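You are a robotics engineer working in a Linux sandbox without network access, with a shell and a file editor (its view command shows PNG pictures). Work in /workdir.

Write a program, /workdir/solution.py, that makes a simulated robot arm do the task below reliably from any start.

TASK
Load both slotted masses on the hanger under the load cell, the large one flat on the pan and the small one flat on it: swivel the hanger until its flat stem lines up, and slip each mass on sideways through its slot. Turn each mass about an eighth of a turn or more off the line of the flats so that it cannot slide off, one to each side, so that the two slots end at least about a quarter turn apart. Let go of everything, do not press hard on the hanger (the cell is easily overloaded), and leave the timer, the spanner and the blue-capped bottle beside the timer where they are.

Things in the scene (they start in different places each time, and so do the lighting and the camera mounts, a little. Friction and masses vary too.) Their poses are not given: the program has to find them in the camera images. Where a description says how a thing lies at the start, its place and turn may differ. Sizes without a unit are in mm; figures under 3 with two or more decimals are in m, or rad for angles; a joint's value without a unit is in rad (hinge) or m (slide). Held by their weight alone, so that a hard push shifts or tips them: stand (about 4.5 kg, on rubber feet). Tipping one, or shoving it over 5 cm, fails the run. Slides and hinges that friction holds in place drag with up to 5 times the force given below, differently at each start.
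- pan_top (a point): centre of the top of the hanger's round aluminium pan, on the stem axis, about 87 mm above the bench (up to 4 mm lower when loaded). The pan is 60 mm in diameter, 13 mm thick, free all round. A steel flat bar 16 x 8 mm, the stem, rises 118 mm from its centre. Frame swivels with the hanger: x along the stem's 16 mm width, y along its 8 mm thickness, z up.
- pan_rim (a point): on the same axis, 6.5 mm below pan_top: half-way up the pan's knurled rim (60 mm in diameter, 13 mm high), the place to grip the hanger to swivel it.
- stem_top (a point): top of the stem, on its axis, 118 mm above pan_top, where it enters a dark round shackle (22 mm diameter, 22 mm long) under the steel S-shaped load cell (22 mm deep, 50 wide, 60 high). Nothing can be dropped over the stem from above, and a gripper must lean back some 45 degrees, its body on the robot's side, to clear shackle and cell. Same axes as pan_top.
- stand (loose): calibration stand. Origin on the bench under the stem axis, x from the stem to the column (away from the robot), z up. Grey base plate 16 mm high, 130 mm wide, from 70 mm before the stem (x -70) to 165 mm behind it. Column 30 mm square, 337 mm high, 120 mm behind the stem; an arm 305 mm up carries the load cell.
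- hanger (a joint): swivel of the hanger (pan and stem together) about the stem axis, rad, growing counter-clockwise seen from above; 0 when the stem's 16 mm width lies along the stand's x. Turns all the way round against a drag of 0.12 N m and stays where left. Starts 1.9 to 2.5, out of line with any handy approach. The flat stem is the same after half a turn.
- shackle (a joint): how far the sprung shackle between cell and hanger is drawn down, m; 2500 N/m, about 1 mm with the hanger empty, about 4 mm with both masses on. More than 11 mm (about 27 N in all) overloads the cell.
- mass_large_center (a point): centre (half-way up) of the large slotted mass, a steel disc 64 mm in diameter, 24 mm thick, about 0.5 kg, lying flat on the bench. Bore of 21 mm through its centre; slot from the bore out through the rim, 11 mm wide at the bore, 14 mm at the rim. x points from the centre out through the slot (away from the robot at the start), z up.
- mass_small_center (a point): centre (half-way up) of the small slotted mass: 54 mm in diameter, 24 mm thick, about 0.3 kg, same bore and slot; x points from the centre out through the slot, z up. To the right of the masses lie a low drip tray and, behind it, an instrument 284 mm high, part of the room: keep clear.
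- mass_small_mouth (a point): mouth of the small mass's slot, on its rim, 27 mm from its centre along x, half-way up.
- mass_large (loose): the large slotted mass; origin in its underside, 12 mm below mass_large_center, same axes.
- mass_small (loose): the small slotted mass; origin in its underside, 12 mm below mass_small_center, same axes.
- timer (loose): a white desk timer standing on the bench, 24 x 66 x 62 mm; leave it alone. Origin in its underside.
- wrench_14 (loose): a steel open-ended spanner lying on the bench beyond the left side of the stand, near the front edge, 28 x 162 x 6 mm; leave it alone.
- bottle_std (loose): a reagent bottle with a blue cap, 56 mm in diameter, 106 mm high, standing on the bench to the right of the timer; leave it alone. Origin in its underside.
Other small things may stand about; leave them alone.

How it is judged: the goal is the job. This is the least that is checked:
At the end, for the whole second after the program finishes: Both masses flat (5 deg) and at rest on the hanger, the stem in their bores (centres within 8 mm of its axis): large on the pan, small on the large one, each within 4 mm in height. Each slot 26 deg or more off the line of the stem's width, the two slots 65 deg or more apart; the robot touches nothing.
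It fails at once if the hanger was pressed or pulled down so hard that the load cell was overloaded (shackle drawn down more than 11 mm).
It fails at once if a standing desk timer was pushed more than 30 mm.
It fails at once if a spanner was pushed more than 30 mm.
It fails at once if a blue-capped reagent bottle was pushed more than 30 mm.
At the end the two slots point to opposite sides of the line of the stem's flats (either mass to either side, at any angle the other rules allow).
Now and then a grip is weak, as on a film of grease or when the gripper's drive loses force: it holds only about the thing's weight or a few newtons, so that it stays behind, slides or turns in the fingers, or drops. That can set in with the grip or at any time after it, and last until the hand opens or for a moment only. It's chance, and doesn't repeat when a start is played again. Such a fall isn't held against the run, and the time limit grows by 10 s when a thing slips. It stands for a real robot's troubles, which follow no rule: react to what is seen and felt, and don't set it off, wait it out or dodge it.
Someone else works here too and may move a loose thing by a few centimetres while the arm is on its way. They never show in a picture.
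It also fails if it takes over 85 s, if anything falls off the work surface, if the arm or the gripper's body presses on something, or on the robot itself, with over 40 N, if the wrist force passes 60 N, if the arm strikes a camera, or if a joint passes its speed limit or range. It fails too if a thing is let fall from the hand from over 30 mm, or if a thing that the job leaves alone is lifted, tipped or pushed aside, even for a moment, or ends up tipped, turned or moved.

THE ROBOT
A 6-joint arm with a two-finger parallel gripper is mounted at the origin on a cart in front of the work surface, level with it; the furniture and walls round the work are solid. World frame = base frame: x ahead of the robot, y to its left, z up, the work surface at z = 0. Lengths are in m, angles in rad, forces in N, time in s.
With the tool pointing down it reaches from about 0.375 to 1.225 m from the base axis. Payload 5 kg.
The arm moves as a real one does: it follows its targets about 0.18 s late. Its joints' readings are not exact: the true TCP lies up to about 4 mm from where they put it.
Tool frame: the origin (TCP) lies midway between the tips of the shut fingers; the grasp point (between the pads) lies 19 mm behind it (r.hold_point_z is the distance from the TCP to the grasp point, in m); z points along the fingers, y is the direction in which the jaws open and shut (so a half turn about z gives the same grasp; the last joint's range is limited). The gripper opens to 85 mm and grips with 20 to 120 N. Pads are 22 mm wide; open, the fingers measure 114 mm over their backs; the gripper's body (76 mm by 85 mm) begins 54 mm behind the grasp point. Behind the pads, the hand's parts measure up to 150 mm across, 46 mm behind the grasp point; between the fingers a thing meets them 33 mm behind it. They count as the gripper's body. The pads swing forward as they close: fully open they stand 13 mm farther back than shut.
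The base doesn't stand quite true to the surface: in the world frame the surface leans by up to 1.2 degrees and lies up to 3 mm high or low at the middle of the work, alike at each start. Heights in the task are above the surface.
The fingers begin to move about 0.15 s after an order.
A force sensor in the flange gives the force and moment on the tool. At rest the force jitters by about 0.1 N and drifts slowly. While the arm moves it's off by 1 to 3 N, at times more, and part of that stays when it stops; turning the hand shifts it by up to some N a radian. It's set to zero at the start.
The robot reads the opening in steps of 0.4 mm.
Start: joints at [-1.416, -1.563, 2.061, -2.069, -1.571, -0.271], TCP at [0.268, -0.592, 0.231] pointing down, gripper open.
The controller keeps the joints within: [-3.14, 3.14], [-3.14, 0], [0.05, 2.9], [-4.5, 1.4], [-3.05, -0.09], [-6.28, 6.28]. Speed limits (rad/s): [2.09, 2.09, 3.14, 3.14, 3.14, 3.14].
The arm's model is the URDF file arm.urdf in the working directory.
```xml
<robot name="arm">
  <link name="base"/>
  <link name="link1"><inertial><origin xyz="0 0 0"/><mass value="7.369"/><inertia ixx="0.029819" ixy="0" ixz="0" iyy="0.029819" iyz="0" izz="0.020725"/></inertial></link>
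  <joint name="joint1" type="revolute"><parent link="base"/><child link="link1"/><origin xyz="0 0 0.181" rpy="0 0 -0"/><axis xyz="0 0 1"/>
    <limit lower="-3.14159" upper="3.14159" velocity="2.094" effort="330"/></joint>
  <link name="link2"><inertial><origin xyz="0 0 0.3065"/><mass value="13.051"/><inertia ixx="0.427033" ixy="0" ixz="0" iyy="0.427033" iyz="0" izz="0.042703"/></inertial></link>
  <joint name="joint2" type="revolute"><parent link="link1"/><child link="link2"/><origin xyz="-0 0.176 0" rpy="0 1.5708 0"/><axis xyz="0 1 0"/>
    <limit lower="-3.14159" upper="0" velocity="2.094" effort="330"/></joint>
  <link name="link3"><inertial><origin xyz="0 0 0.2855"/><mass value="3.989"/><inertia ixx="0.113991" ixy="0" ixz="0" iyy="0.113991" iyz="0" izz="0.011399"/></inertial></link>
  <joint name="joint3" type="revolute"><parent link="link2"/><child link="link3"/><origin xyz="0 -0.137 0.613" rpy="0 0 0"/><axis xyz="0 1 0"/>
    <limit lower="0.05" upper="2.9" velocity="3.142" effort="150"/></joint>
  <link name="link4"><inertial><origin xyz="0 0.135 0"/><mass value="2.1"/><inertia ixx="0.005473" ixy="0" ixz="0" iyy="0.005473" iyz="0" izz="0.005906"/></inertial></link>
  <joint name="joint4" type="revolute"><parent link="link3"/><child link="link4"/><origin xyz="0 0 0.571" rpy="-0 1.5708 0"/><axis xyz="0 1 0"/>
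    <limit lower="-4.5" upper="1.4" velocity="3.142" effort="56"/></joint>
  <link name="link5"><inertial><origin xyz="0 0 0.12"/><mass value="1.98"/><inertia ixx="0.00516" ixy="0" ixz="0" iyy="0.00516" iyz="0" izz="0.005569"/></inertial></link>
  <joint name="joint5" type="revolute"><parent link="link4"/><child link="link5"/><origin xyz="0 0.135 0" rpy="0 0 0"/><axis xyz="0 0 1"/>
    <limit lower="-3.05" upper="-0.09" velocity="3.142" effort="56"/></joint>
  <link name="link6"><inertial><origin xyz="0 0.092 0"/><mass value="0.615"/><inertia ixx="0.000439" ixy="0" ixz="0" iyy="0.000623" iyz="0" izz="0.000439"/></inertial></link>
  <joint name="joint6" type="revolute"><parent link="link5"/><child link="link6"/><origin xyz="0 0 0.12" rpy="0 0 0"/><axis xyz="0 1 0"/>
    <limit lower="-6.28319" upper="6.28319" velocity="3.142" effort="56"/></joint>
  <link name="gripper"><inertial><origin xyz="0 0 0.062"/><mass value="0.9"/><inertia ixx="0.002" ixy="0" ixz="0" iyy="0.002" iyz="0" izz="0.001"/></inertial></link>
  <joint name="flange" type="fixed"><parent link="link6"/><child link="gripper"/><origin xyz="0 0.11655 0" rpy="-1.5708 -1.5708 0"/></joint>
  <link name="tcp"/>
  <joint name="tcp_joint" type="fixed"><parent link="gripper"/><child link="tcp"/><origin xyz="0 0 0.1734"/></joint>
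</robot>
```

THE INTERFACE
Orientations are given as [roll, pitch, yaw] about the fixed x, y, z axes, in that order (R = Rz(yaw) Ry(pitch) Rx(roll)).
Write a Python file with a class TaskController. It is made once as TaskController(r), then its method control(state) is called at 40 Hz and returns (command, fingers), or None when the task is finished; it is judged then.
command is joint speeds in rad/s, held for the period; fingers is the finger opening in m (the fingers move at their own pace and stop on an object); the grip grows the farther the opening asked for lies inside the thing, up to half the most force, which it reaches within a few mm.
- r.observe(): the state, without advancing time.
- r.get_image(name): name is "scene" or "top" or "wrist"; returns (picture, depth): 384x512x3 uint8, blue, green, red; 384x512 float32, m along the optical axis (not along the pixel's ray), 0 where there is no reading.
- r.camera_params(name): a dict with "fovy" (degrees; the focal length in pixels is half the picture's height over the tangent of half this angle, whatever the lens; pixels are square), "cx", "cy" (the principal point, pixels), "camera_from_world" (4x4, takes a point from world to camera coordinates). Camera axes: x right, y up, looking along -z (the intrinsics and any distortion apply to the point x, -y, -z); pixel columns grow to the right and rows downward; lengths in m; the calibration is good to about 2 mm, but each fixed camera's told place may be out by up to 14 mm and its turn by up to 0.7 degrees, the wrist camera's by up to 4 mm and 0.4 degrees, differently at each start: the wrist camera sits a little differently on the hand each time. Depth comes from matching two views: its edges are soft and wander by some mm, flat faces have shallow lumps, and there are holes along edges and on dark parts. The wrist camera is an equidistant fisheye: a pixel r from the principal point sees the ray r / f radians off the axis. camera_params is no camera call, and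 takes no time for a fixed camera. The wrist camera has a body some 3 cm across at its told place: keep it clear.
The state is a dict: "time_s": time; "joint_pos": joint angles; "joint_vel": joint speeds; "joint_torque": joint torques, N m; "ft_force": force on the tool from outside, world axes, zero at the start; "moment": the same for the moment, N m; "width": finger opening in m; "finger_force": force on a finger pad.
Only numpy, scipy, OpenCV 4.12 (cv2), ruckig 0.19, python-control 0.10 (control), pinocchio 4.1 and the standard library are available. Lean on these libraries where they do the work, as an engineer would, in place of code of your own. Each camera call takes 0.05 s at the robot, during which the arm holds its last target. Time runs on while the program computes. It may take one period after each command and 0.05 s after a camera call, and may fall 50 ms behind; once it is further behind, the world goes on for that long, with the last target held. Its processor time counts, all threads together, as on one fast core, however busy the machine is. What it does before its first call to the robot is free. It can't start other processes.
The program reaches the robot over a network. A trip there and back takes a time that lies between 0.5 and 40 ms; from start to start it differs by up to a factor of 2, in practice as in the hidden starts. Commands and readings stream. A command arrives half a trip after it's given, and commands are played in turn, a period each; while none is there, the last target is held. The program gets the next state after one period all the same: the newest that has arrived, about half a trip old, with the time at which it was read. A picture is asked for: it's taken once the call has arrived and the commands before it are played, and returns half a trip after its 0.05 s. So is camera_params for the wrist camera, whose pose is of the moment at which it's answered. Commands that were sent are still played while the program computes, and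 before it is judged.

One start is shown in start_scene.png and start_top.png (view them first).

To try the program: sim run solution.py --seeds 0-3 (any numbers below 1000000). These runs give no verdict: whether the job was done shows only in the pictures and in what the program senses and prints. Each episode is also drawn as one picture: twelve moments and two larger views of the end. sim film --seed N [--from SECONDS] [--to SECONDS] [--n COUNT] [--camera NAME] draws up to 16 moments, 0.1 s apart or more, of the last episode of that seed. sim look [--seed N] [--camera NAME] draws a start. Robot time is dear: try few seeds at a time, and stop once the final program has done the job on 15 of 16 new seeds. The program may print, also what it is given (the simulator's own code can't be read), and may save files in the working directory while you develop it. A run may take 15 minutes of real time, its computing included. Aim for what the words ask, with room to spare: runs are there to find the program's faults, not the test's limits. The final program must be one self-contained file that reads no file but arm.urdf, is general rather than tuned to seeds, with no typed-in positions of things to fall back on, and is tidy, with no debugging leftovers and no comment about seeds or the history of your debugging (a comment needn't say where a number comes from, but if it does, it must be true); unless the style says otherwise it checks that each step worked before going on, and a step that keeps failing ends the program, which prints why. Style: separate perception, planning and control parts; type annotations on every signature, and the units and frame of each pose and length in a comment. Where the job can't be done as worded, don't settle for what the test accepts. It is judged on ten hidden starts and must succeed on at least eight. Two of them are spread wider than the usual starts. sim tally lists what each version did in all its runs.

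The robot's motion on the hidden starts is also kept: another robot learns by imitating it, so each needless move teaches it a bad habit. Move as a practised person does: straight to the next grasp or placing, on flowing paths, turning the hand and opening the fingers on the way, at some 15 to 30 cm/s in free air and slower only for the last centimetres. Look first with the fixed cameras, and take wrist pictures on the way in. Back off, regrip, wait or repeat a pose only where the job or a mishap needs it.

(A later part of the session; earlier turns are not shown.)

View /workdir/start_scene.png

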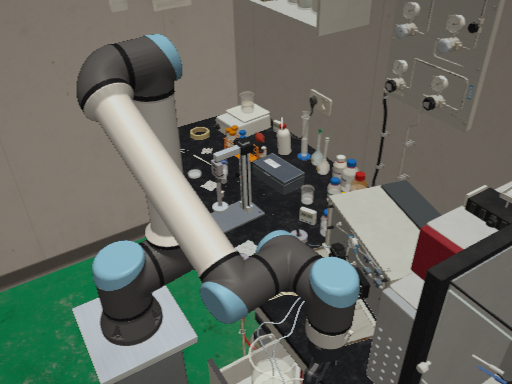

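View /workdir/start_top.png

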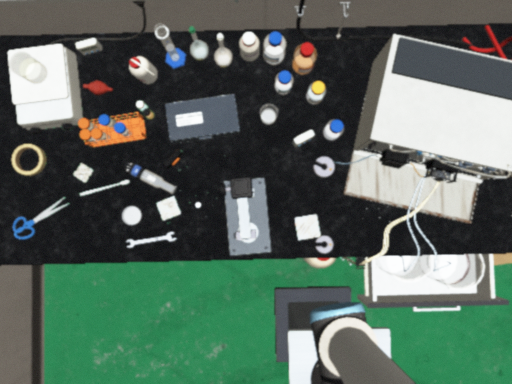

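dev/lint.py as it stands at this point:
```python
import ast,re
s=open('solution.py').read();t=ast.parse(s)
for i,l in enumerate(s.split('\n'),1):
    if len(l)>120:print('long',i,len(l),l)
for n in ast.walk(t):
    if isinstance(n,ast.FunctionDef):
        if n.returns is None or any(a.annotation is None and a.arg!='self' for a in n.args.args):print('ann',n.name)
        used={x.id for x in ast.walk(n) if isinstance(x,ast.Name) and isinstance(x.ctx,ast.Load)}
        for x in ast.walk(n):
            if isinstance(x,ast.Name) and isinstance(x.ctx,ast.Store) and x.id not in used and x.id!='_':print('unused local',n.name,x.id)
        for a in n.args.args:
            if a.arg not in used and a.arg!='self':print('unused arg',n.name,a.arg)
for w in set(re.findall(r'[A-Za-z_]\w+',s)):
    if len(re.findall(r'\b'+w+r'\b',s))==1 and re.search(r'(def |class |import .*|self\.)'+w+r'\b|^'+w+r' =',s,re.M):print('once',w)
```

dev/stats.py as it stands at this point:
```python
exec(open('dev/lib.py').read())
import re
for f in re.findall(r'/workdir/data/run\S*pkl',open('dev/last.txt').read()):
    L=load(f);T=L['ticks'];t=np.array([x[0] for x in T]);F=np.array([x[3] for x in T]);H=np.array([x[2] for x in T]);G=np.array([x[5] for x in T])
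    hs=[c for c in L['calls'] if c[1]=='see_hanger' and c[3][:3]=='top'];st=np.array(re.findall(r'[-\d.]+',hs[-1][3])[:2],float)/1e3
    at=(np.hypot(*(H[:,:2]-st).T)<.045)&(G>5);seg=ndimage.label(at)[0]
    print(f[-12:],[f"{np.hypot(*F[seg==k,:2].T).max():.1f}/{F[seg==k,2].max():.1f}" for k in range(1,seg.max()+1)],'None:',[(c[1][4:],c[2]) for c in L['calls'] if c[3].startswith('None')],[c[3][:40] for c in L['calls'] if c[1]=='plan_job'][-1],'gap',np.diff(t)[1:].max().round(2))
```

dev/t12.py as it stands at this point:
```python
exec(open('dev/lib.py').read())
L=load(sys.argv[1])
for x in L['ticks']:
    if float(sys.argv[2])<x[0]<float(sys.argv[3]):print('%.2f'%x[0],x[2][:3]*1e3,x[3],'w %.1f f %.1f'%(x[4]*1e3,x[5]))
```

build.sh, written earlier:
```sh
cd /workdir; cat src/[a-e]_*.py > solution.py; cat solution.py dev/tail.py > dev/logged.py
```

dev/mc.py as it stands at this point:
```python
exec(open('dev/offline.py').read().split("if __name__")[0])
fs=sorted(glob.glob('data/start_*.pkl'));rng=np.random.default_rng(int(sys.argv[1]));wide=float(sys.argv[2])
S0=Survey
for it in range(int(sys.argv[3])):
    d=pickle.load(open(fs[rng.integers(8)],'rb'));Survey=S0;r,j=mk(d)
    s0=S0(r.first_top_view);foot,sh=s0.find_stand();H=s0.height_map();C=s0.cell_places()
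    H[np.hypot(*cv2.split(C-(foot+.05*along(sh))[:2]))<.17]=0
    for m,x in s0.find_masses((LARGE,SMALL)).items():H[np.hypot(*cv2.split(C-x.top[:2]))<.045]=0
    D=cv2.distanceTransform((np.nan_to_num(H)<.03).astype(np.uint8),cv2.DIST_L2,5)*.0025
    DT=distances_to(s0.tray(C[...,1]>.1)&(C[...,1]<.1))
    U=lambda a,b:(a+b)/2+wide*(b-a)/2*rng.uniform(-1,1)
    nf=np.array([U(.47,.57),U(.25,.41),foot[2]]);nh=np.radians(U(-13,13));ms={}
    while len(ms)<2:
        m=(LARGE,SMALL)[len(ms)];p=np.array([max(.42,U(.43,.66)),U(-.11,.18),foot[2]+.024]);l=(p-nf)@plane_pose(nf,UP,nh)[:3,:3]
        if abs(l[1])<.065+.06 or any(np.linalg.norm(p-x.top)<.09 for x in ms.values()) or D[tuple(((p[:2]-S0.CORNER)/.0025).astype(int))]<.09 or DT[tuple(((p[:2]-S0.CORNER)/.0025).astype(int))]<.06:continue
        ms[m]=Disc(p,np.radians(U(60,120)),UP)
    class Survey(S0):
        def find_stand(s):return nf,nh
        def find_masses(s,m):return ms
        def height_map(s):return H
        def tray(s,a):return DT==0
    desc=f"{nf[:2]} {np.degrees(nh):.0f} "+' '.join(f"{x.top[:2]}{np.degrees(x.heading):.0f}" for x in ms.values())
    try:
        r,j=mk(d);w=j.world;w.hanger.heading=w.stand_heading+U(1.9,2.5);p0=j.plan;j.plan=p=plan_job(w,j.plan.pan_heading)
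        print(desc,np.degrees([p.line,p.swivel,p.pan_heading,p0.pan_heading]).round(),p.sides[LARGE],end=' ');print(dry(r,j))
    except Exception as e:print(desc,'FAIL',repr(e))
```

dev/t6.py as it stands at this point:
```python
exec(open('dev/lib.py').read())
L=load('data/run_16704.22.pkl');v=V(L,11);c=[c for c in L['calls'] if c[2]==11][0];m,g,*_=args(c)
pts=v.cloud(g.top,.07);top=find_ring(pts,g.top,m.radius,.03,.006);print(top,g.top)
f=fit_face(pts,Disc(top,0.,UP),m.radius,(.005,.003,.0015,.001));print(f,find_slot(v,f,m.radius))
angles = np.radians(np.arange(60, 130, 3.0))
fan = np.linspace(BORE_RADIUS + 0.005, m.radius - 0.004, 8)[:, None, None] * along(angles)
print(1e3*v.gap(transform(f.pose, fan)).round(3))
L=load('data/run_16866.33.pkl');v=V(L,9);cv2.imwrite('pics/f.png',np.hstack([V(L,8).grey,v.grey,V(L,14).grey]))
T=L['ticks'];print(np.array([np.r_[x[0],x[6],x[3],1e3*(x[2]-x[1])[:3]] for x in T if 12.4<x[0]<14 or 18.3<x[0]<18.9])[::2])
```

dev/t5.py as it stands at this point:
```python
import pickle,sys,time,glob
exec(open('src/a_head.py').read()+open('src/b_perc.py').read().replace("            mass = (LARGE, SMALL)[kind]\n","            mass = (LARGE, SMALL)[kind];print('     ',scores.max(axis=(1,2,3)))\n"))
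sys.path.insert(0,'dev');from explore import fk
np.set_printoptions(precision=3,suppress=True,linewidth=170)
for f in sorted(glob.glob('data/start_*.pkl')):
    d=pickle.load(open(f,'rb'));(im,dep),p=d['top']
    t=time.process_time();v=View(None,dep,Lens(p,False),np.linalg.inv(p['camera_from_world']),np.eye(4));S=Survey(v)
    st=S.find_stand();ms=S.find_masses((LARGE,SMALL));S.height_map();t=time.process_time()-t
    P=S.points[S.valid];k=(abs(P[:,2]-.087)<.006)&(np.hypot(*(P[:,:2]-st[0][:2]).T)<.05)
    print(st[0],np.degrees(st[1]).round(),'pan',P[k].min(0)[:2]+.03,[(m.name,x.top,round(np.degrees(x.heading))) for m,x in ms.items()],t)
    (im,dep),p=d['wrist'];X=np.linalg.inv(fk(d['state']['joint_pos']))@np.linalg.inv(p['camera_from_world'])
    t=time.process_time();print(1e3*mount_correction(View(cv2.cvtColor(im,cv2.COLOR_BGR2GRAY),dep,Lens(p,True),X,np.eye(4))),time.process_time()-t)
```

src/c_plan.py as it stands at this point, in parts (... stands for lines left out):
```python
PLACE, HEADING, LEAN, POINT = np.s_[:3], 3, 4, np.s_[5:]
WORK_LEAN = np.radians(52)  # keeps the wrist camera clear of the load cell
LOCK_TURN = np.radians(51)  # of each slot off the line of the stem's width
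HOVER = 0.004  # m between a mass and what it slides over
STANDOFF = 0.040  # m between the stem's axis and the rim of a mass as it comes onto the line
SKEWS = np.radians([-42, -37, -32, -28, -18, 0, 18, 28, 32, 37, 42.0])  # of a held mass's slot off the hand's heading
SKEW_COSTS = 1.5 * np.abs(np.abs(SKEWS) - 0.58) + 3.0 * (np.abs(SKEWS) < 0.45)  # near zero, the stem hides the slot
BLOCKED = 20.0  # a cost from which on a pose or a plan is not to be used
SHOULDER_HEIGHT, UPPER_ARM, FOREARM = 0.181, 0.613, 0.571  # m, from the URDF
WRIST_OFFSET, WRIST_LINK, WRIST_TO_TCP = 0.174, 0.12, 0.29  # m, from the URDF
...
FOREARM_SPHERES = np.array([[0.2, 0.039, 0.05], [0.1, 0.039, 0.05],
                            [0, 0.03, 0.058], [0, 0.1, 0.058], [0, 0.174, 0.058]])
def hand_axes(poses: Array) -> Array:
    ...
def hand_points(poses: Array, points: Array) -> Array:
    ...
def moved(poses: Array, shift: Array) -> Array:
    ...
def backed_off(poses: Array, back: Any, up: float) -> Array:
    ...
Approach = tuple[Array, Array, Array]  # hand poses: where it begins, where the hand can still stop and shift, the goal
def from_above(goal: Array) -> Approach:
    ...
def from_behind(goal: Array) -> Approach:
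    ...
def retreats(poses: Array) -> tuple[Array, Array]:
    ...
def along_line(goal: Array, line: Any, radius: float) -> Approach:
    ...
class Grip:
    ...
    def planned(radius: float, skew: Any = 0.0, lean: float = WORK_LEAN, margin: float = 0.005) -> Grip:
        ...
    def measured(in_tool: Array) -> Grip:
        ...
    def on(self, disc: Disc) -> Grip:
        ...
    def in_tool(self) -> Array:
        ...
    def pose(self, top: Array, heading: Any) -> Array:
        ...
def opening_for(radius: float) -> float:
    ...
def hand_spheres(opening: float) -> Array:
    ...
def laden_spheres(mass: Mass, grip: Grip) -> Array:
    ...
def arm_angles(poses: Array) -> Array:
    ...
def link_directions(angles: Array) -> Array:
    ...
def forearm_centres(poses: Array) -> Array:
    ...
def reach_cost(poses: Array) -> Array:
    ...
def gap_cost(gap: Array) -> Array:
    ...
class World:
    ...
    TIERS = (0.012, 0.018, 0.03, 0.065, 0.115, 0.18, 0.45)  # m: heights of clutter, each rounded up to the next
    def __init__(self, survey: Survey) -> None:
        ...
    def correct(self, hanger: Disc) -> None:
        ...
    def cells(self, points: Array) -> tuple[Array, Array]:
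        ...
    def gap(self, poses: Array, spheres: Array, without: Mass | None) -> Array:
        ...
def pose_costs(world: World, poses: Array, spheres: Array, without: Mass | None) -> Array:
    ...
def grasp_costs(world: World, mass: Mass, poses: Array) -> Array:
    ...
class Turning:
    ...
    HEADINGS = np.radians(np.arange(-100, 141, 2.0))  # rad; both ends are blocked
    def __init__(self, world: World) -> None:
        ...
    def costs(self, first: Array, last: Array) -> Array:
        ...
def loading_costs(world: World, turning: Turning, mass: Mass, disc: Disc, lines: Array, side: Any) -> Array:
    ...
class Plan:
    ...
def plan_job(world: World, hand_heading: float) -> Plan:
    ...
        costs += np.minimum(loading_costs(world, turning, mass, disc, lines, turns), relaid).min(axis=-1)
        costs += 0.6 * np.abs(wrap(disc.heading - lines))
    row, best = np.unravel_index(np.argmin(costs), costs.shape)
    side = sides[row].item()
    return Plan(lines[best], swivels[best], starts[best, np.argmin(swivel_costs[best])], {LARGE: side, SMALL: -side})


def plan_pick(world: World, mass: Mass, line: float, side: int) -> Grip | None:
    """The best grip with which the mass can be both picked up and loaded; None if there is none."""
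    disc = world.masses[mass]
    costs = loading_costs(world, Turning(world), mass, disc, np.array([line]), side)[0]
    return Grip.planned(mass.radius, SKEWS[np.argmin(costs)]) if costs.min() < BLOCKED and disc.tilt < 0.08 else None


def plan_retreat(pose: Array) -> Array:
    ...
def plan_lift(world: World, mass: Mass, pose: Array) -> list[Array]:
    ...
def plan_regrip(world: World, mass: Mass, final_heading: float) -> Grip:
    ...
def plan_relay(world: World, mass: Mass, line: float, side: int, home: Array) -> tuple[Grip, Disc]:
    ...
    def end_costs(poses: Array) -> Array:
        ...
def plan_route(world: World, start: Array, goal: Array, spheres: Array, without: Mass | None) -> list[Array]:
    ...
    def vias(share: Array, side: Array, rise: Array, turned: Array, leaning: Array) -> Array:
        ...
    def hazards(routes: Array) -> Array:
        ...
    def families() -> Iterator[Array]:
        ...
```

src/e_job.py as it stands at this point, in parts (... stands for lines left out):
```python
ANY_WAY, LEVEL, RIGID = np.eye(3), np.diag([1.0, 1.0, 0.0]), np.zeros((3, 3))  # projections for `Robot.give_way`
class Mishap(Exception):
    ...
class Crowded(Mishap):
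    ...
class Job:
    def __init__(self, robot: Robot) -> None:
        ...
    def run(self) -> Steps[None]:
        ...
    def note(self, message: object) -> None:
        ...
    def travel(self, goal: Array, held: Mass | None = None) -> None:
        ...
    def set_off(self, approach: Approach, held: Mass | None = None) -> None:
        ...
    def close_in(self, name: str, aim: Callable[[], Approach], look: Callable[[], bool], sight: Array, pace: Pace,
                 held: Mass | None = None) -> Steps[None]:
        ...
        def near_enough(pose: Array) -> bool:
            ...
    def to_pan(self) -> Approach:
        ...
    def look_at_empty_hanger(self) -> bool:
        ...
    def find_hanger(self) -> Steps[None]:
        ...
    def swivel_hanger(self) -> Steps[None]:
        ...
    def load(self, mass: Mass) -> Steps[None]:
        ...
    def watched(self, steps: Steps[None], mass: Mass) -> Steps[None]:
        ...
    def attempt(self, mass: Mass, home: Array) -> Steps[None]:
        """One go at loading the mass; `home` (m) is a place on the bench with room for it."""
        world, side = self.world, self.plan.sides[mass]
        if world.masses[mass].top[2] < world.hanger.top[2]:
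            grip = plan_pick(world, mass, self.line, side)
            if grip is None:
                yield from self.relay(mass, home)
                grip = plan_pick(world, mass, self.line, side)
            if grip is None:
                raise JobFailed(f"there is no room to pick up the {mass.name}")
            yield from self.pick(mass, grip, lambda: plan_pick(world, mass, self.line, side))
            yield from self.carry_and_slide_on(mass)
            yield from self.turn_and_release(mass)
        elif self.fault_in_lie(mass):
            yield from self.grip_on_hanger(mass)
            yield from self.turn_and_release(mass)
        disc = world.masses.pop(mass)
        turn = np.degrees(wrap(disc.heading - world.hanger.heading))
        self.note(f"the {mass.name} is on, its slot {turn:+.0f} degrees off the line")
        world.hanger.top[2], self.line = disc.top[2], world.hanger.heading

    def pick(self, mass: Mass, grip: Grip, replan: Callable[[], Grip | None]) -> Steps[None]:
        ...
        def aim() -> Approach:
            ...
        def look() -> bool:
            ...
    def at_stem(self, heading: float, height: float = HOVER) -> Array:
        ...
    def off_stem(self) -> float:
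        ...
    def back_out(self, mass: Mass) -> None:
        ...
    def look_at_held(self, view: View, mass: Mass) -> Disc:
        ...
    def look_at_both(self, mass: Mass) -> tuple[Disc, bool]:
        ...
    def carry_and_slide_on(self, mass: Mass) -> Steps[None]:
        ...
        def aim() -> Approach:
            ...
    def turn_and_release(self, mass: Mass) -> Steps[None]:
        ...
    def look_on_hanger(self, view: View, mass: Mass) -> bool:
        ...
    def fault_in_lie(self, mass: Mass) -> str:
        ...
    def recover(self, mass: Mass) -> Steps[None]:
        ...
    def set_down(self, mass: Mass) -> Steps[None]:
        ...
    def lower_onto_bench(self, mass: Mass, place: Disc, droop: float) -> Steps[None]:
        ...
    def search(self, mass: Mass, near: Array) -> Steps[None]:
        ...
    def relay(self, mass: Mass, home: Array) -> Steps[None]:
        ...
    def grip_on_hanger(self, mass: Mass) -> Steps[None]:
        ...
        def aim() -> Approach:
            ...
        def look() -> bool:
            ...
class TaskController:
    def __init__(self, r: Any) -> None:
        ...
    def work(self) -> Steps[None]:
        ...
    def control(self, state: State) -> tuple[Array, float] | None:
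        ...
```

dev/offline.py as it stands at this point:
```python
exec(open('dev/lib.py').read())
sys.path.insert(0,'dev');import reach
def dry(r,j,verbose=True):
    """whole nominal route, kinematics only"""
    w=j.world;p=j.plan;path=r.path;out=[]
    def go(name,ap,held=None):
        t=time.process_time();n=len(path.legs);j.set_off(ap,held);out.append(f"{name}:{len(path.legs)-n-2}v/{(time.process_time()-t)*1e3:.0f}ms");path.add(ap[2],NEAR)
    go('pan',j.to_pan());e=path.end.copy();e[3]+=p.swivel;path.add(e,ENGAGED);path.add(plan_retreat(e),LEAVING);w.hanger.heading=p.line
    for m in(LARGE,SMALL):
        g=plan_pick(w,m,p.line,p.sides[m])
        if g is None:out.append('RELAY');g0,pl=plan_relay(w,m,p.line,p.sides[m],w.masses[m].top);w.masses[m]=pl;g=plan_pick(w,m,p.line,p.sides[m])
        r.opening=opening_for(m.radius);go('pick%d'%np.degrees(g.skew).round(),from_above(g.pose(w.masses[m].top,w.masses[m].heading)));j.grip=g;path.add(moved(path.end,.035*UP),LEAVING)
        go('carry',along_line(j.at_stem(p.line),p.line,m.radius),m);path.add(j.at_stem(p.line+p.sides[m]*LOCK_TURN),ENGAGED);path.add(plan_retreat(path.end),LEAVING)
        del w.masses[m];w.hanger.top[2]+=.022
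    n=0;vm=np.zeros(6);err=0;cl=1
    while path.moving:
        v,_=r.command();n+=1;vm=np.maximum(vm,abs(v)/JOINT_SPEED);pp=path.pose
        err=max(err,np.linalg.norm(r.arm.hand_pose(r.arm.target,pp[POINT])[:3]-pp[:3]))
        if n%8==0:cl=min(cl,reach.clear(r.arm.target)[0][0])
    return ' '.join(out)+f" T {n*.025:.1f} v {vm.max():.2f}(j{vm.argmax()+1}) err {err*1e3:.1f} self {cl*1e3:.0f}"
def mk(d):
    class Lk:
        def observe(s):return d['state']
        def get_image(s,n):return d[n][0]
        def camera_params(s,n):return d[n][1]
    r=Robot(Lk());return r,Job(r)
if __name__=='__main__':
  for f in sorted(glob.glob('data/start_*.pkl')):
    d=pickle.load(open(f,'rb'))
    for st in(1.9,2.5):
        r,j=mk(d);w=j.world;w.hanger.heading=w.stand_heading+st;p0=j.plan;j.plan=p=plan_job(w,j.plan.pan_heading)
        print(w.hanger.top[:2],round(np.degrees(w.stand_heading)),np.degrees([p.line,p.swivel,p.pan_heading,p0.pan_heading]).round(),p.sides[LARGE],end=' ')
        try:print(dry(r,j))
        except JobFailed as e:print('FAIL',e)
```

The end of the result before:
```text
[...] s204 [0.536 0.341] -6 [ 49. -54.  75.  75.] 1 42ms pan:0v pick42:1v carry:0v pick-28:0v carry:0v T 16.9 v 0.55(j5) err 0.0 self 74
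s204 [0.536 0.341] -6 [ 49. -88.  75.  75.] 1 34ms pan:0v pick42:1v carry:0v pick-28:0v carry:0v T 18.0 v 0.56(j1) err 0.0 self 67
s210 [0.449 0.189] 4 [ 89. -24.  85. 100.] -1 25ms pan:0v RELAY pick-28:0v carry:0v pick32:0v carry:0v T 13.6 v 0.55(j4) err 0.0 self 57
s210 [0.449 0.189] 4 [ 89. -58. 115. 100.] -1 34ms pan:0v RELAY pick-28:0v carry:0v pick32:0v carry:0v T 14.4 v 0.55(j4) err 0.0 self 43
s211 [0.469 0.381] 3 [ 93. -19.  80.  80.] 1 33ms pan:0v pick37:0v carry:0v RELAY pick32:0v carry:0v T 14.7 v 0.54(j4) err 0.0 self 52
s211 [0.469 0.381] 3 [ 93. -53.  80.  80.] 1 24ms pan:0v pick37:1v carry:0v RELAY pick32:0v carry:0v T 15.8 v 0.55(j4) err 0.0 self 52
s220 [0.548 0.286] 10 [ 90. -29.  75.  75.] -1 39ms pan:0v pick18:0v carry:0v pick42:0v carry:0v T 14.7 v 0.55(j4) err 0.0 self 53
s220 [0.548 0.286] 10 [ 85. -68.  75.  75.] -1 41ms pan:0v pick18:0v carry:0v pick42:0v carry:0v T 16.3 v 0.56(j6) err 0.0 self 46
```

```bash
cd /workdir && export OMP_NUM_THREADS=1; cat > dev/t19.py <<'E'
exec(open('dev/offline.py').read().split("if __name__")[0])
ims=[]
for s,m in((203,LARGE),(211,SMALL),(210,LARGE)):
  d=pickle.load(open(f'data/start_s{s}.pkl','rb'));r,j=mk(d);w=j.world;w.correct(Disc(w.hanger.top+[-.013,-.007,0],2.2,UP));x=w.masses[m]
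  P=Grip.planned(m.radius,SKEWS).pose(x.top,x.heading);np.set_printoptions(precision=0)
  print(s,grasp_costs(w,m,P),reach_cost(P),reach_cost(from_above(P)[0]),w.gap(P,hand_spheres(.085),m)*1e3,w.gap(P,np.empty((0,4)),m)*1e3,loading_costs(w,Turning(w),m,x,np.array([j.plan.line]),j.plan.sides[m]),sep='\n')
  im=np.zeros((280,520,3),np.uint8);im[w.bare]=60;im[w.to_thin==0]=(0,255,0)
  for k,q in enumerate(w.to_tiers):im[q==0]=(255-40*k,80,50*k)
  for mm,q in w.masses.items():i,k=w.cells(q.top);cv2.circle(im,(int(k),int(i)),int(mm.radius/.0025),(255,255,255))
  ims.append(np.vstack([im[::-1,::-1][:,:512],d['top'][0][0]]))
cv2.imwrite('pics/f.png',np.hstack(ims))
E
python dev/t19.py; sed -i "s/U(.47,.57),U(.25,.41)/U(.45,.56),U(.22,.41)/" dev/mc.py; python dev/mc.py 1 1.2 70 | sed 's#/[0-9]*ms##g' > /tmp/mc.txt; grep -c . /tmp/mc.txt; grep -E 'FAIL|RELAY|2v|err [1-9]|self (1?[0-9]|-.*)$' /tmp/mc.txt
```

View /workdir/pics/f.png

```text
203
[429. 429. 429. 429. 429. 409. 219. 158. 134. 107.  80.]
[0. 0. 0. 0. 0. 0. 0. 0. 0. 0. 0.]
[0. 0. 0. 0. 0. 0. 0. 0. 0. 0. 0.]
[-58. -58. -58. -58. -56. -55. -27. -18. -15. -11.  -7.]
[-58. -58. -58. -58. -56.  17.  95. 111.  98.  81.  67.]
[[644. 644. 644. 644. 647. 600. 284. 160. 136. 108.  81.]]
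211
[429. 429. 429. 429. 354. 409. 192. 192. 192. 178. 171.]
[0. 0. 0. 0. 0. 0. 0. 0. 0. 0. 0.]
[0. 0. 0. 0. 0. 0. 0. 0. 0. 0. 0.]
[-58. -58. -58. -47. -47. -37. -23. -23. -23. -21. -20.]
[-58. -58. -58. -47. -10.  64. 140. 124. 118. 111. 106.]
[[554. 519. 483. 455. 359. 413. 195. 192. 192. 178. 172.]]
210
[409. 409. 409. 409. 185.   1.   5.  10.  10.   8.   2.]
[0. 0. 0. 0. 0. 0. 0. 0. 0. 0. 0.]
[0. 0. 0. 0. 0. 0. 0. 0. 0. 0. 0.]
[-55. -53. -41. -28.   2.   8.   5.   4.   4.   4.   5.]
[ 22.  35.  48.  62.  92. 156. 176. 170. 168. 165. 164.]
[[498. 463. 428. 411. 193. 157. 163. 164. 165. 163. 169.]]
70
[0.473 0.228] -15 [ 0.42  -0.058]94 [0.491 0.022]112 [ 70. -47.  90.  80.] -1 [0.473 0.228] -15 [ 0.42  -0.058]94 [0.491 0.022]112 FAIL AttributeError("'NoneType' object has no attribute 'skew'")
```

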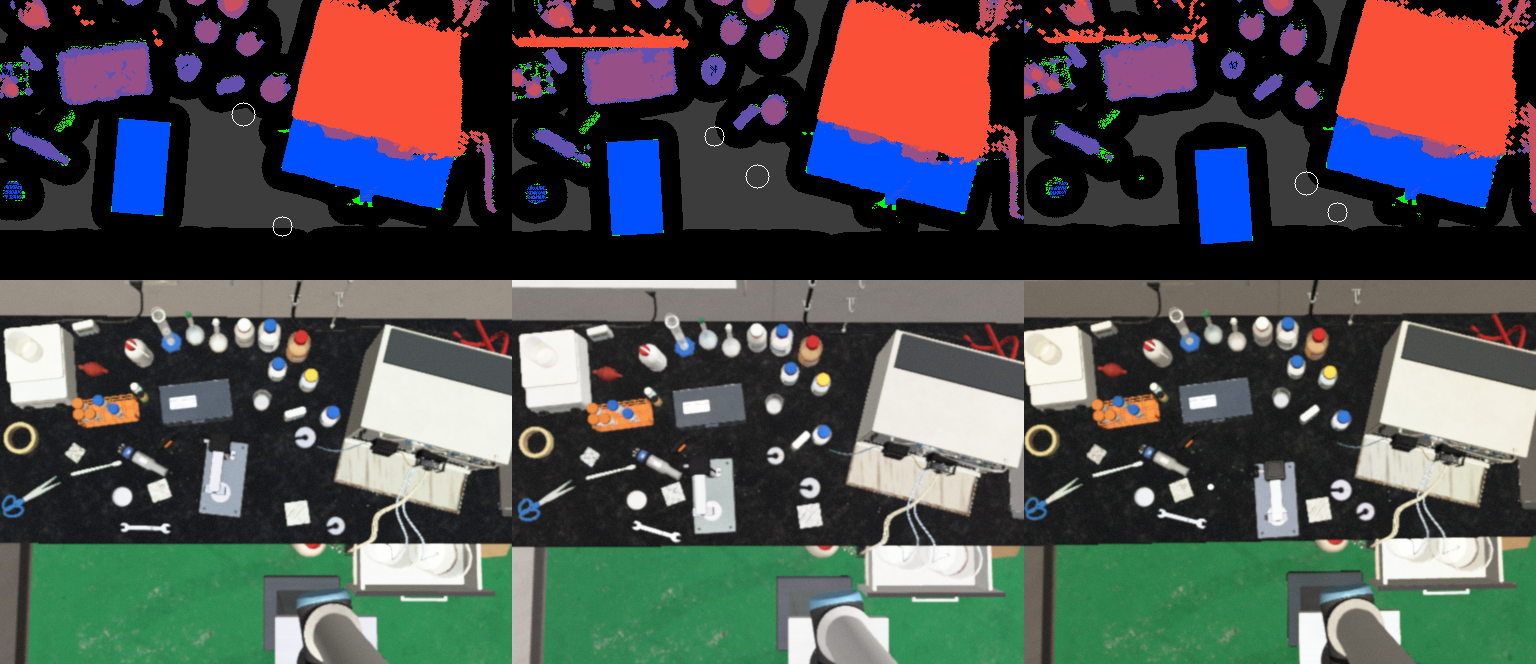

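```bash
cd /workdir && export OMP_NUM_THREADS=1; python - <<'E'
F=['src/b_perc.py','src/c_plan.py','src/d_ctrl.py','src/e_job.py','dev/offline.py']
def sub(a,b,k=1):
    n=0
    for f in F:
        s=open(f).read();n+=s.count(a);open(f,'w').write(s.replace(a,b))
    assert n==k,(a,n)
sub('''side: int) -> Grip | None:
    """The best grip with which the mass can be both picked up and loaded; None if there is none."""''','''side: int, limit: float = BLOCKED) -> Grip | None:
    """The best grip with which the mass can be both picked up and loaded; None if all cost more than the limit."""''')
sub("if costs.min() < BLOCKED and disc.tilt","if costs.min() < limit and disc.tilt")
sub('''                yield from self.relay(mass, home)
                grip = plan_pick(world, mass, self.line, side)''','''                yield from self.relay(mass, home)
                grip = plan_pick(world, mass, self.line, side, 1.5 * BLOCKED)''')
sub("w.masses[m]=pl;g=plan_pick(w,m,p.line,p.sides[m])","w.masses[m]=pl;g=plan_pick(w,m,p.line,p.sides[m],30)")
E
sh dev/build.sh; python dev/lint.py | grep -v once; python dev/mc.py 1 1.2 70 | sed 's#/[0-9]*ms##g' | grep -E 'FAIL|RELAY|2v|err [1-9]|self (1?[0-9]|-.*)$'; unset OMP_NUM_THREADS; (sim run dev/logged.py --seeds 105-106; sim run dev/logged.py --seeds 210-210;  sim run dev/logged.py --seeds 220-220) | tee dev/last.txt
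```

```text
[0.473 0.228] -15 [ 0.42  -0.058]94 [0.491 0.022]112 [ 70. -47.  90.  80.] -1 [0.473 0.228] -15 [ 0.42  -0.058]94 [0.491 0.022]112 FAIL AttributeError("'NoneType' object has no attribute 'skew'")
seed 105: ran (24.54 s, 0.11 s of it while the program computed)
  peaks (forces smoothed over 0.04 s; joint_speed as a share of its limit): {'wrist_N': 17.14, 'joint_speed': 0.54}; upsets: ['mass_large was moved 29 mm at 2.4 s']
  printed:
    LOG /workdir/data/run_21767.04.pkl
     15.0 s: the large mass is on, its slot +51 degrees off the line
     22.7 s: the small mass is on, its slot -52 degrees off the line
seed 106: ran (26.69 s, 0.12 s of it while the program computed)
  peaks (forces smoothed over 0.04 s; joint_speed as a share of its limit): {'wrist_N': 20.7, 'joint_speed': 0.52}
  printed:
    LOG /workdir/data/run_21767.06.pkl
     15.7 s: the large mass is on, its slot +51 degrees off the line
     24.9 s: the small mass is on, its slot -52 degrees off the line
seed 105 drawn, picture: /workdir/pics/film_74_105.png
seed 106 drawn, picture: /workdir/pics/film_74_106.png
2 run
seed 210: ran (28.24 s, 0.18 s of it while the program computed)
  peaks (forces smoothed over 0.04 s; joint_speed as a share of its limit): {'wrist_N': 21.28, 'joint_speed': 0.5}; upsets: ['mass_large was moved 23 mm at 2.4 s']
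  printed:
    LOG /workdir/data/run_21943.15.pkl
      6.1 s: the large mass has to be laid handier first
     18.7 s: the large mass is on, its slot -51 degrees off the line
     26.4 s: the small mass is on, its slot +50 degrees off the line
seed 210 drawn, picture: /workdir/pics/film_75_210.png
1 run
seed 220: ran (26.83 s, 0.12 s of it while the program computed)
  peaks (forces smoothed over 0.04 s; joint_speed as a share of its limit): {'wrist_N': 19.75, 'joint_speed': 0.55}
  printed:
    LOG /workdir/data/run_22114.59.pkl
     14.0 s: the large mass is on, its slot -51 degrees off the line
     17.3 s: the small mass has left the fingers
     25.0 s: the small mass is on, its slot +50 degrees off the line
seed 220 drawn, picture: /workdir/pics/film_76_220.png
1 run
```

```bash
cd /workdir && python dev/stats.py; python dev/t12.py data/run_22114.59.pkl 16.6 17.4 | cut -c1-90 | awk 'NR%2'; python dev/show.py data/run_21767.06.pkl | tail -16;  python dev/show.py data/run_21943.15.pkl | tail -1
```

View /workdir/pics/film_75_210.png

```text
21767.04.pkl ['8.5/5.3', '2.0/1.4', '1.0/1.2'] None: [('mass', 1), ('mass', 1)] line 90 swivel -30 pan 85 side 1  [45ms] gap 0.08
21767.06.pkl ['4.7/3.6', '2.0/2.7', '1.8/0.5'] None: [('mass', 1), ('mass', 1)] line 90 swivel -55 pan 75 side 1  [42ms] gap 0.08
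21943.15.pkl ['6.9/5.2', '1.4/6.2', '1.5/0.6'] None: [('mass', 1), ('mass', 1), ('_pick', 4)] line 89 swivel -25 pan 85 side -1  [44ms gap 0.17
22114.59.pkl ['6.8/3.9', '1.5/3.2', '1.7/-0.1'] None: [('mass', 1), ('mass', 1)] line 100 swivel -27 pan 75 side -1  [39m gap 0.08
16.62 [576.36  37.04  37.9 ] [-0.43  0.98 -0.11] w 66.8 f 0.0
16.68 [576.44  37.19  37.66] [-0.5   0.75 -0.05] w 59.5 f 0.0
16.73 [576.51  37.29  37.56] [-3.95  0.23 14.17] w 52.2 f 45.0
16.77 [576.83  37.26  37.79] [-3.52  0.46 12.73] w 51.8 f 61.0
16.82 [576.85  37.27  37.8 ] [-3.23  0.07 12.  ] w 51.8 f 61.0
16.88 [576.83  37.27  37.86] [-0.92  0.58  7.73] w 51.8 f 61.7
16.93 [576.66  37.3   38.  ] [ 0.24  0.97 -1.08] w 51.8 f 62.4
16.98 [576.41  37.41  38.61] [-0.11  1.1  -3.36] w 52.2 f 52.4
17.02 [576.34  37.47  40.21] [-0.32  0.94 -2.31] w 53.3 f 15.6
17.07 [576.36  37.54  42.96] [-0.5   0.79 -2.17] w 53.3 f 13.5
17.12 [576.42  37.8   46.93] [ 0.15  0.49 -2.05] w 53.3 f 10.6
17.18 [576.52  38.66  51.99] [ 0.63  0.03 -1.64] w 53.3 f 5.2
17.23 [576.65  40.63  57.87] [ 1.51 -1.06 -1.23] w 48.2 f 0.0
17.27 [576.69  44.26  64.13] [ 0.3  -0.71 -0.66] w 42.3 f 0.0
17.32 [576.61  49.88  70.45] [-0.52 -0.46 -0.72] w 42.0 f 0.0
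17.38 [576.58  57.38  76.71] [-0.04 -0.16 -0.49] w 42.0 f 0.0
15.62 see_mass 11 top [550.7 372.  120.5] h 143.8 tilt 0.2  [16ms]
15.62 plan_pick 11 pt [  3.2   0.  -16.5] lean 52.0 skew 32.0  [16ms]
15.62 plan_route 11 [[0.43, -0.14, 0.1, 1.19, 0.91]]  [8ms]
17.82 see_mass 12 top [ 446.9 -107.8   34.2] h 90.0 tilt 0.7  [19ms]
18.23 see_mass 13 top [ 446.8 -107.9   34.2] h 89.0 tilt 0.5  [18ms]
19.31 plan_route 13 [[0.56, 0.3, 0.15, 1.06, 0.91]]  [8ms]
19.86 see_held_mass 14 top [ 448.8 -100.1   58.8] h 88.3 tilt 0.3 pt [  3.2  -0.4 -15.8] lean 52.0 skew 31.3 [14ms]
21.21 see_held_mass 15 top [534.7 221.7 136.6] h 91.3 tilt 0.6 pt [  3.3  -0.4 -15.9] lean 52.3 skew 31.5 [15ms]
21.21 see_hanger 15 top [551.1 371.3 121.9] h 92.5 tilt 0.0  [12ms]
21.76 see_held_mass 16 top [552.9 317.9 150.2] h 92.8 tilt 0.3 pt [  3.1  -0.5 -16.1] lean 51.9 skew 31.9 [15ms]
21.76 see_hanger 16 top [550.8 372.3 121.3] h 92.5 tilt 0.0  [12ms]
22.78 see_held_mass 17 top [550.9 369.2 149.1] h 91.3 tilt 0.2 pt [  3.2  -0.4 -15.9] lean 52.0 skew 30.5 [15ms]
22.78 see_hanger 17 top [550.9 372.3 121.3] h 92.0 tilt 0.0  [16ms]
24.84 see_stem 18 top [550.8 373.1 121.3] h 91.4 tilt 0.0  [18ms]
24.84 see_mass 18 top [550.1 372.3 142.9] h 39.8 tilt 0.5  [16ms]
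gaps [(0.1, 0.15)] t0 0.1083
gaps [(0.1, 0.12), (6.1, 0.17)] t0 0.1083
```

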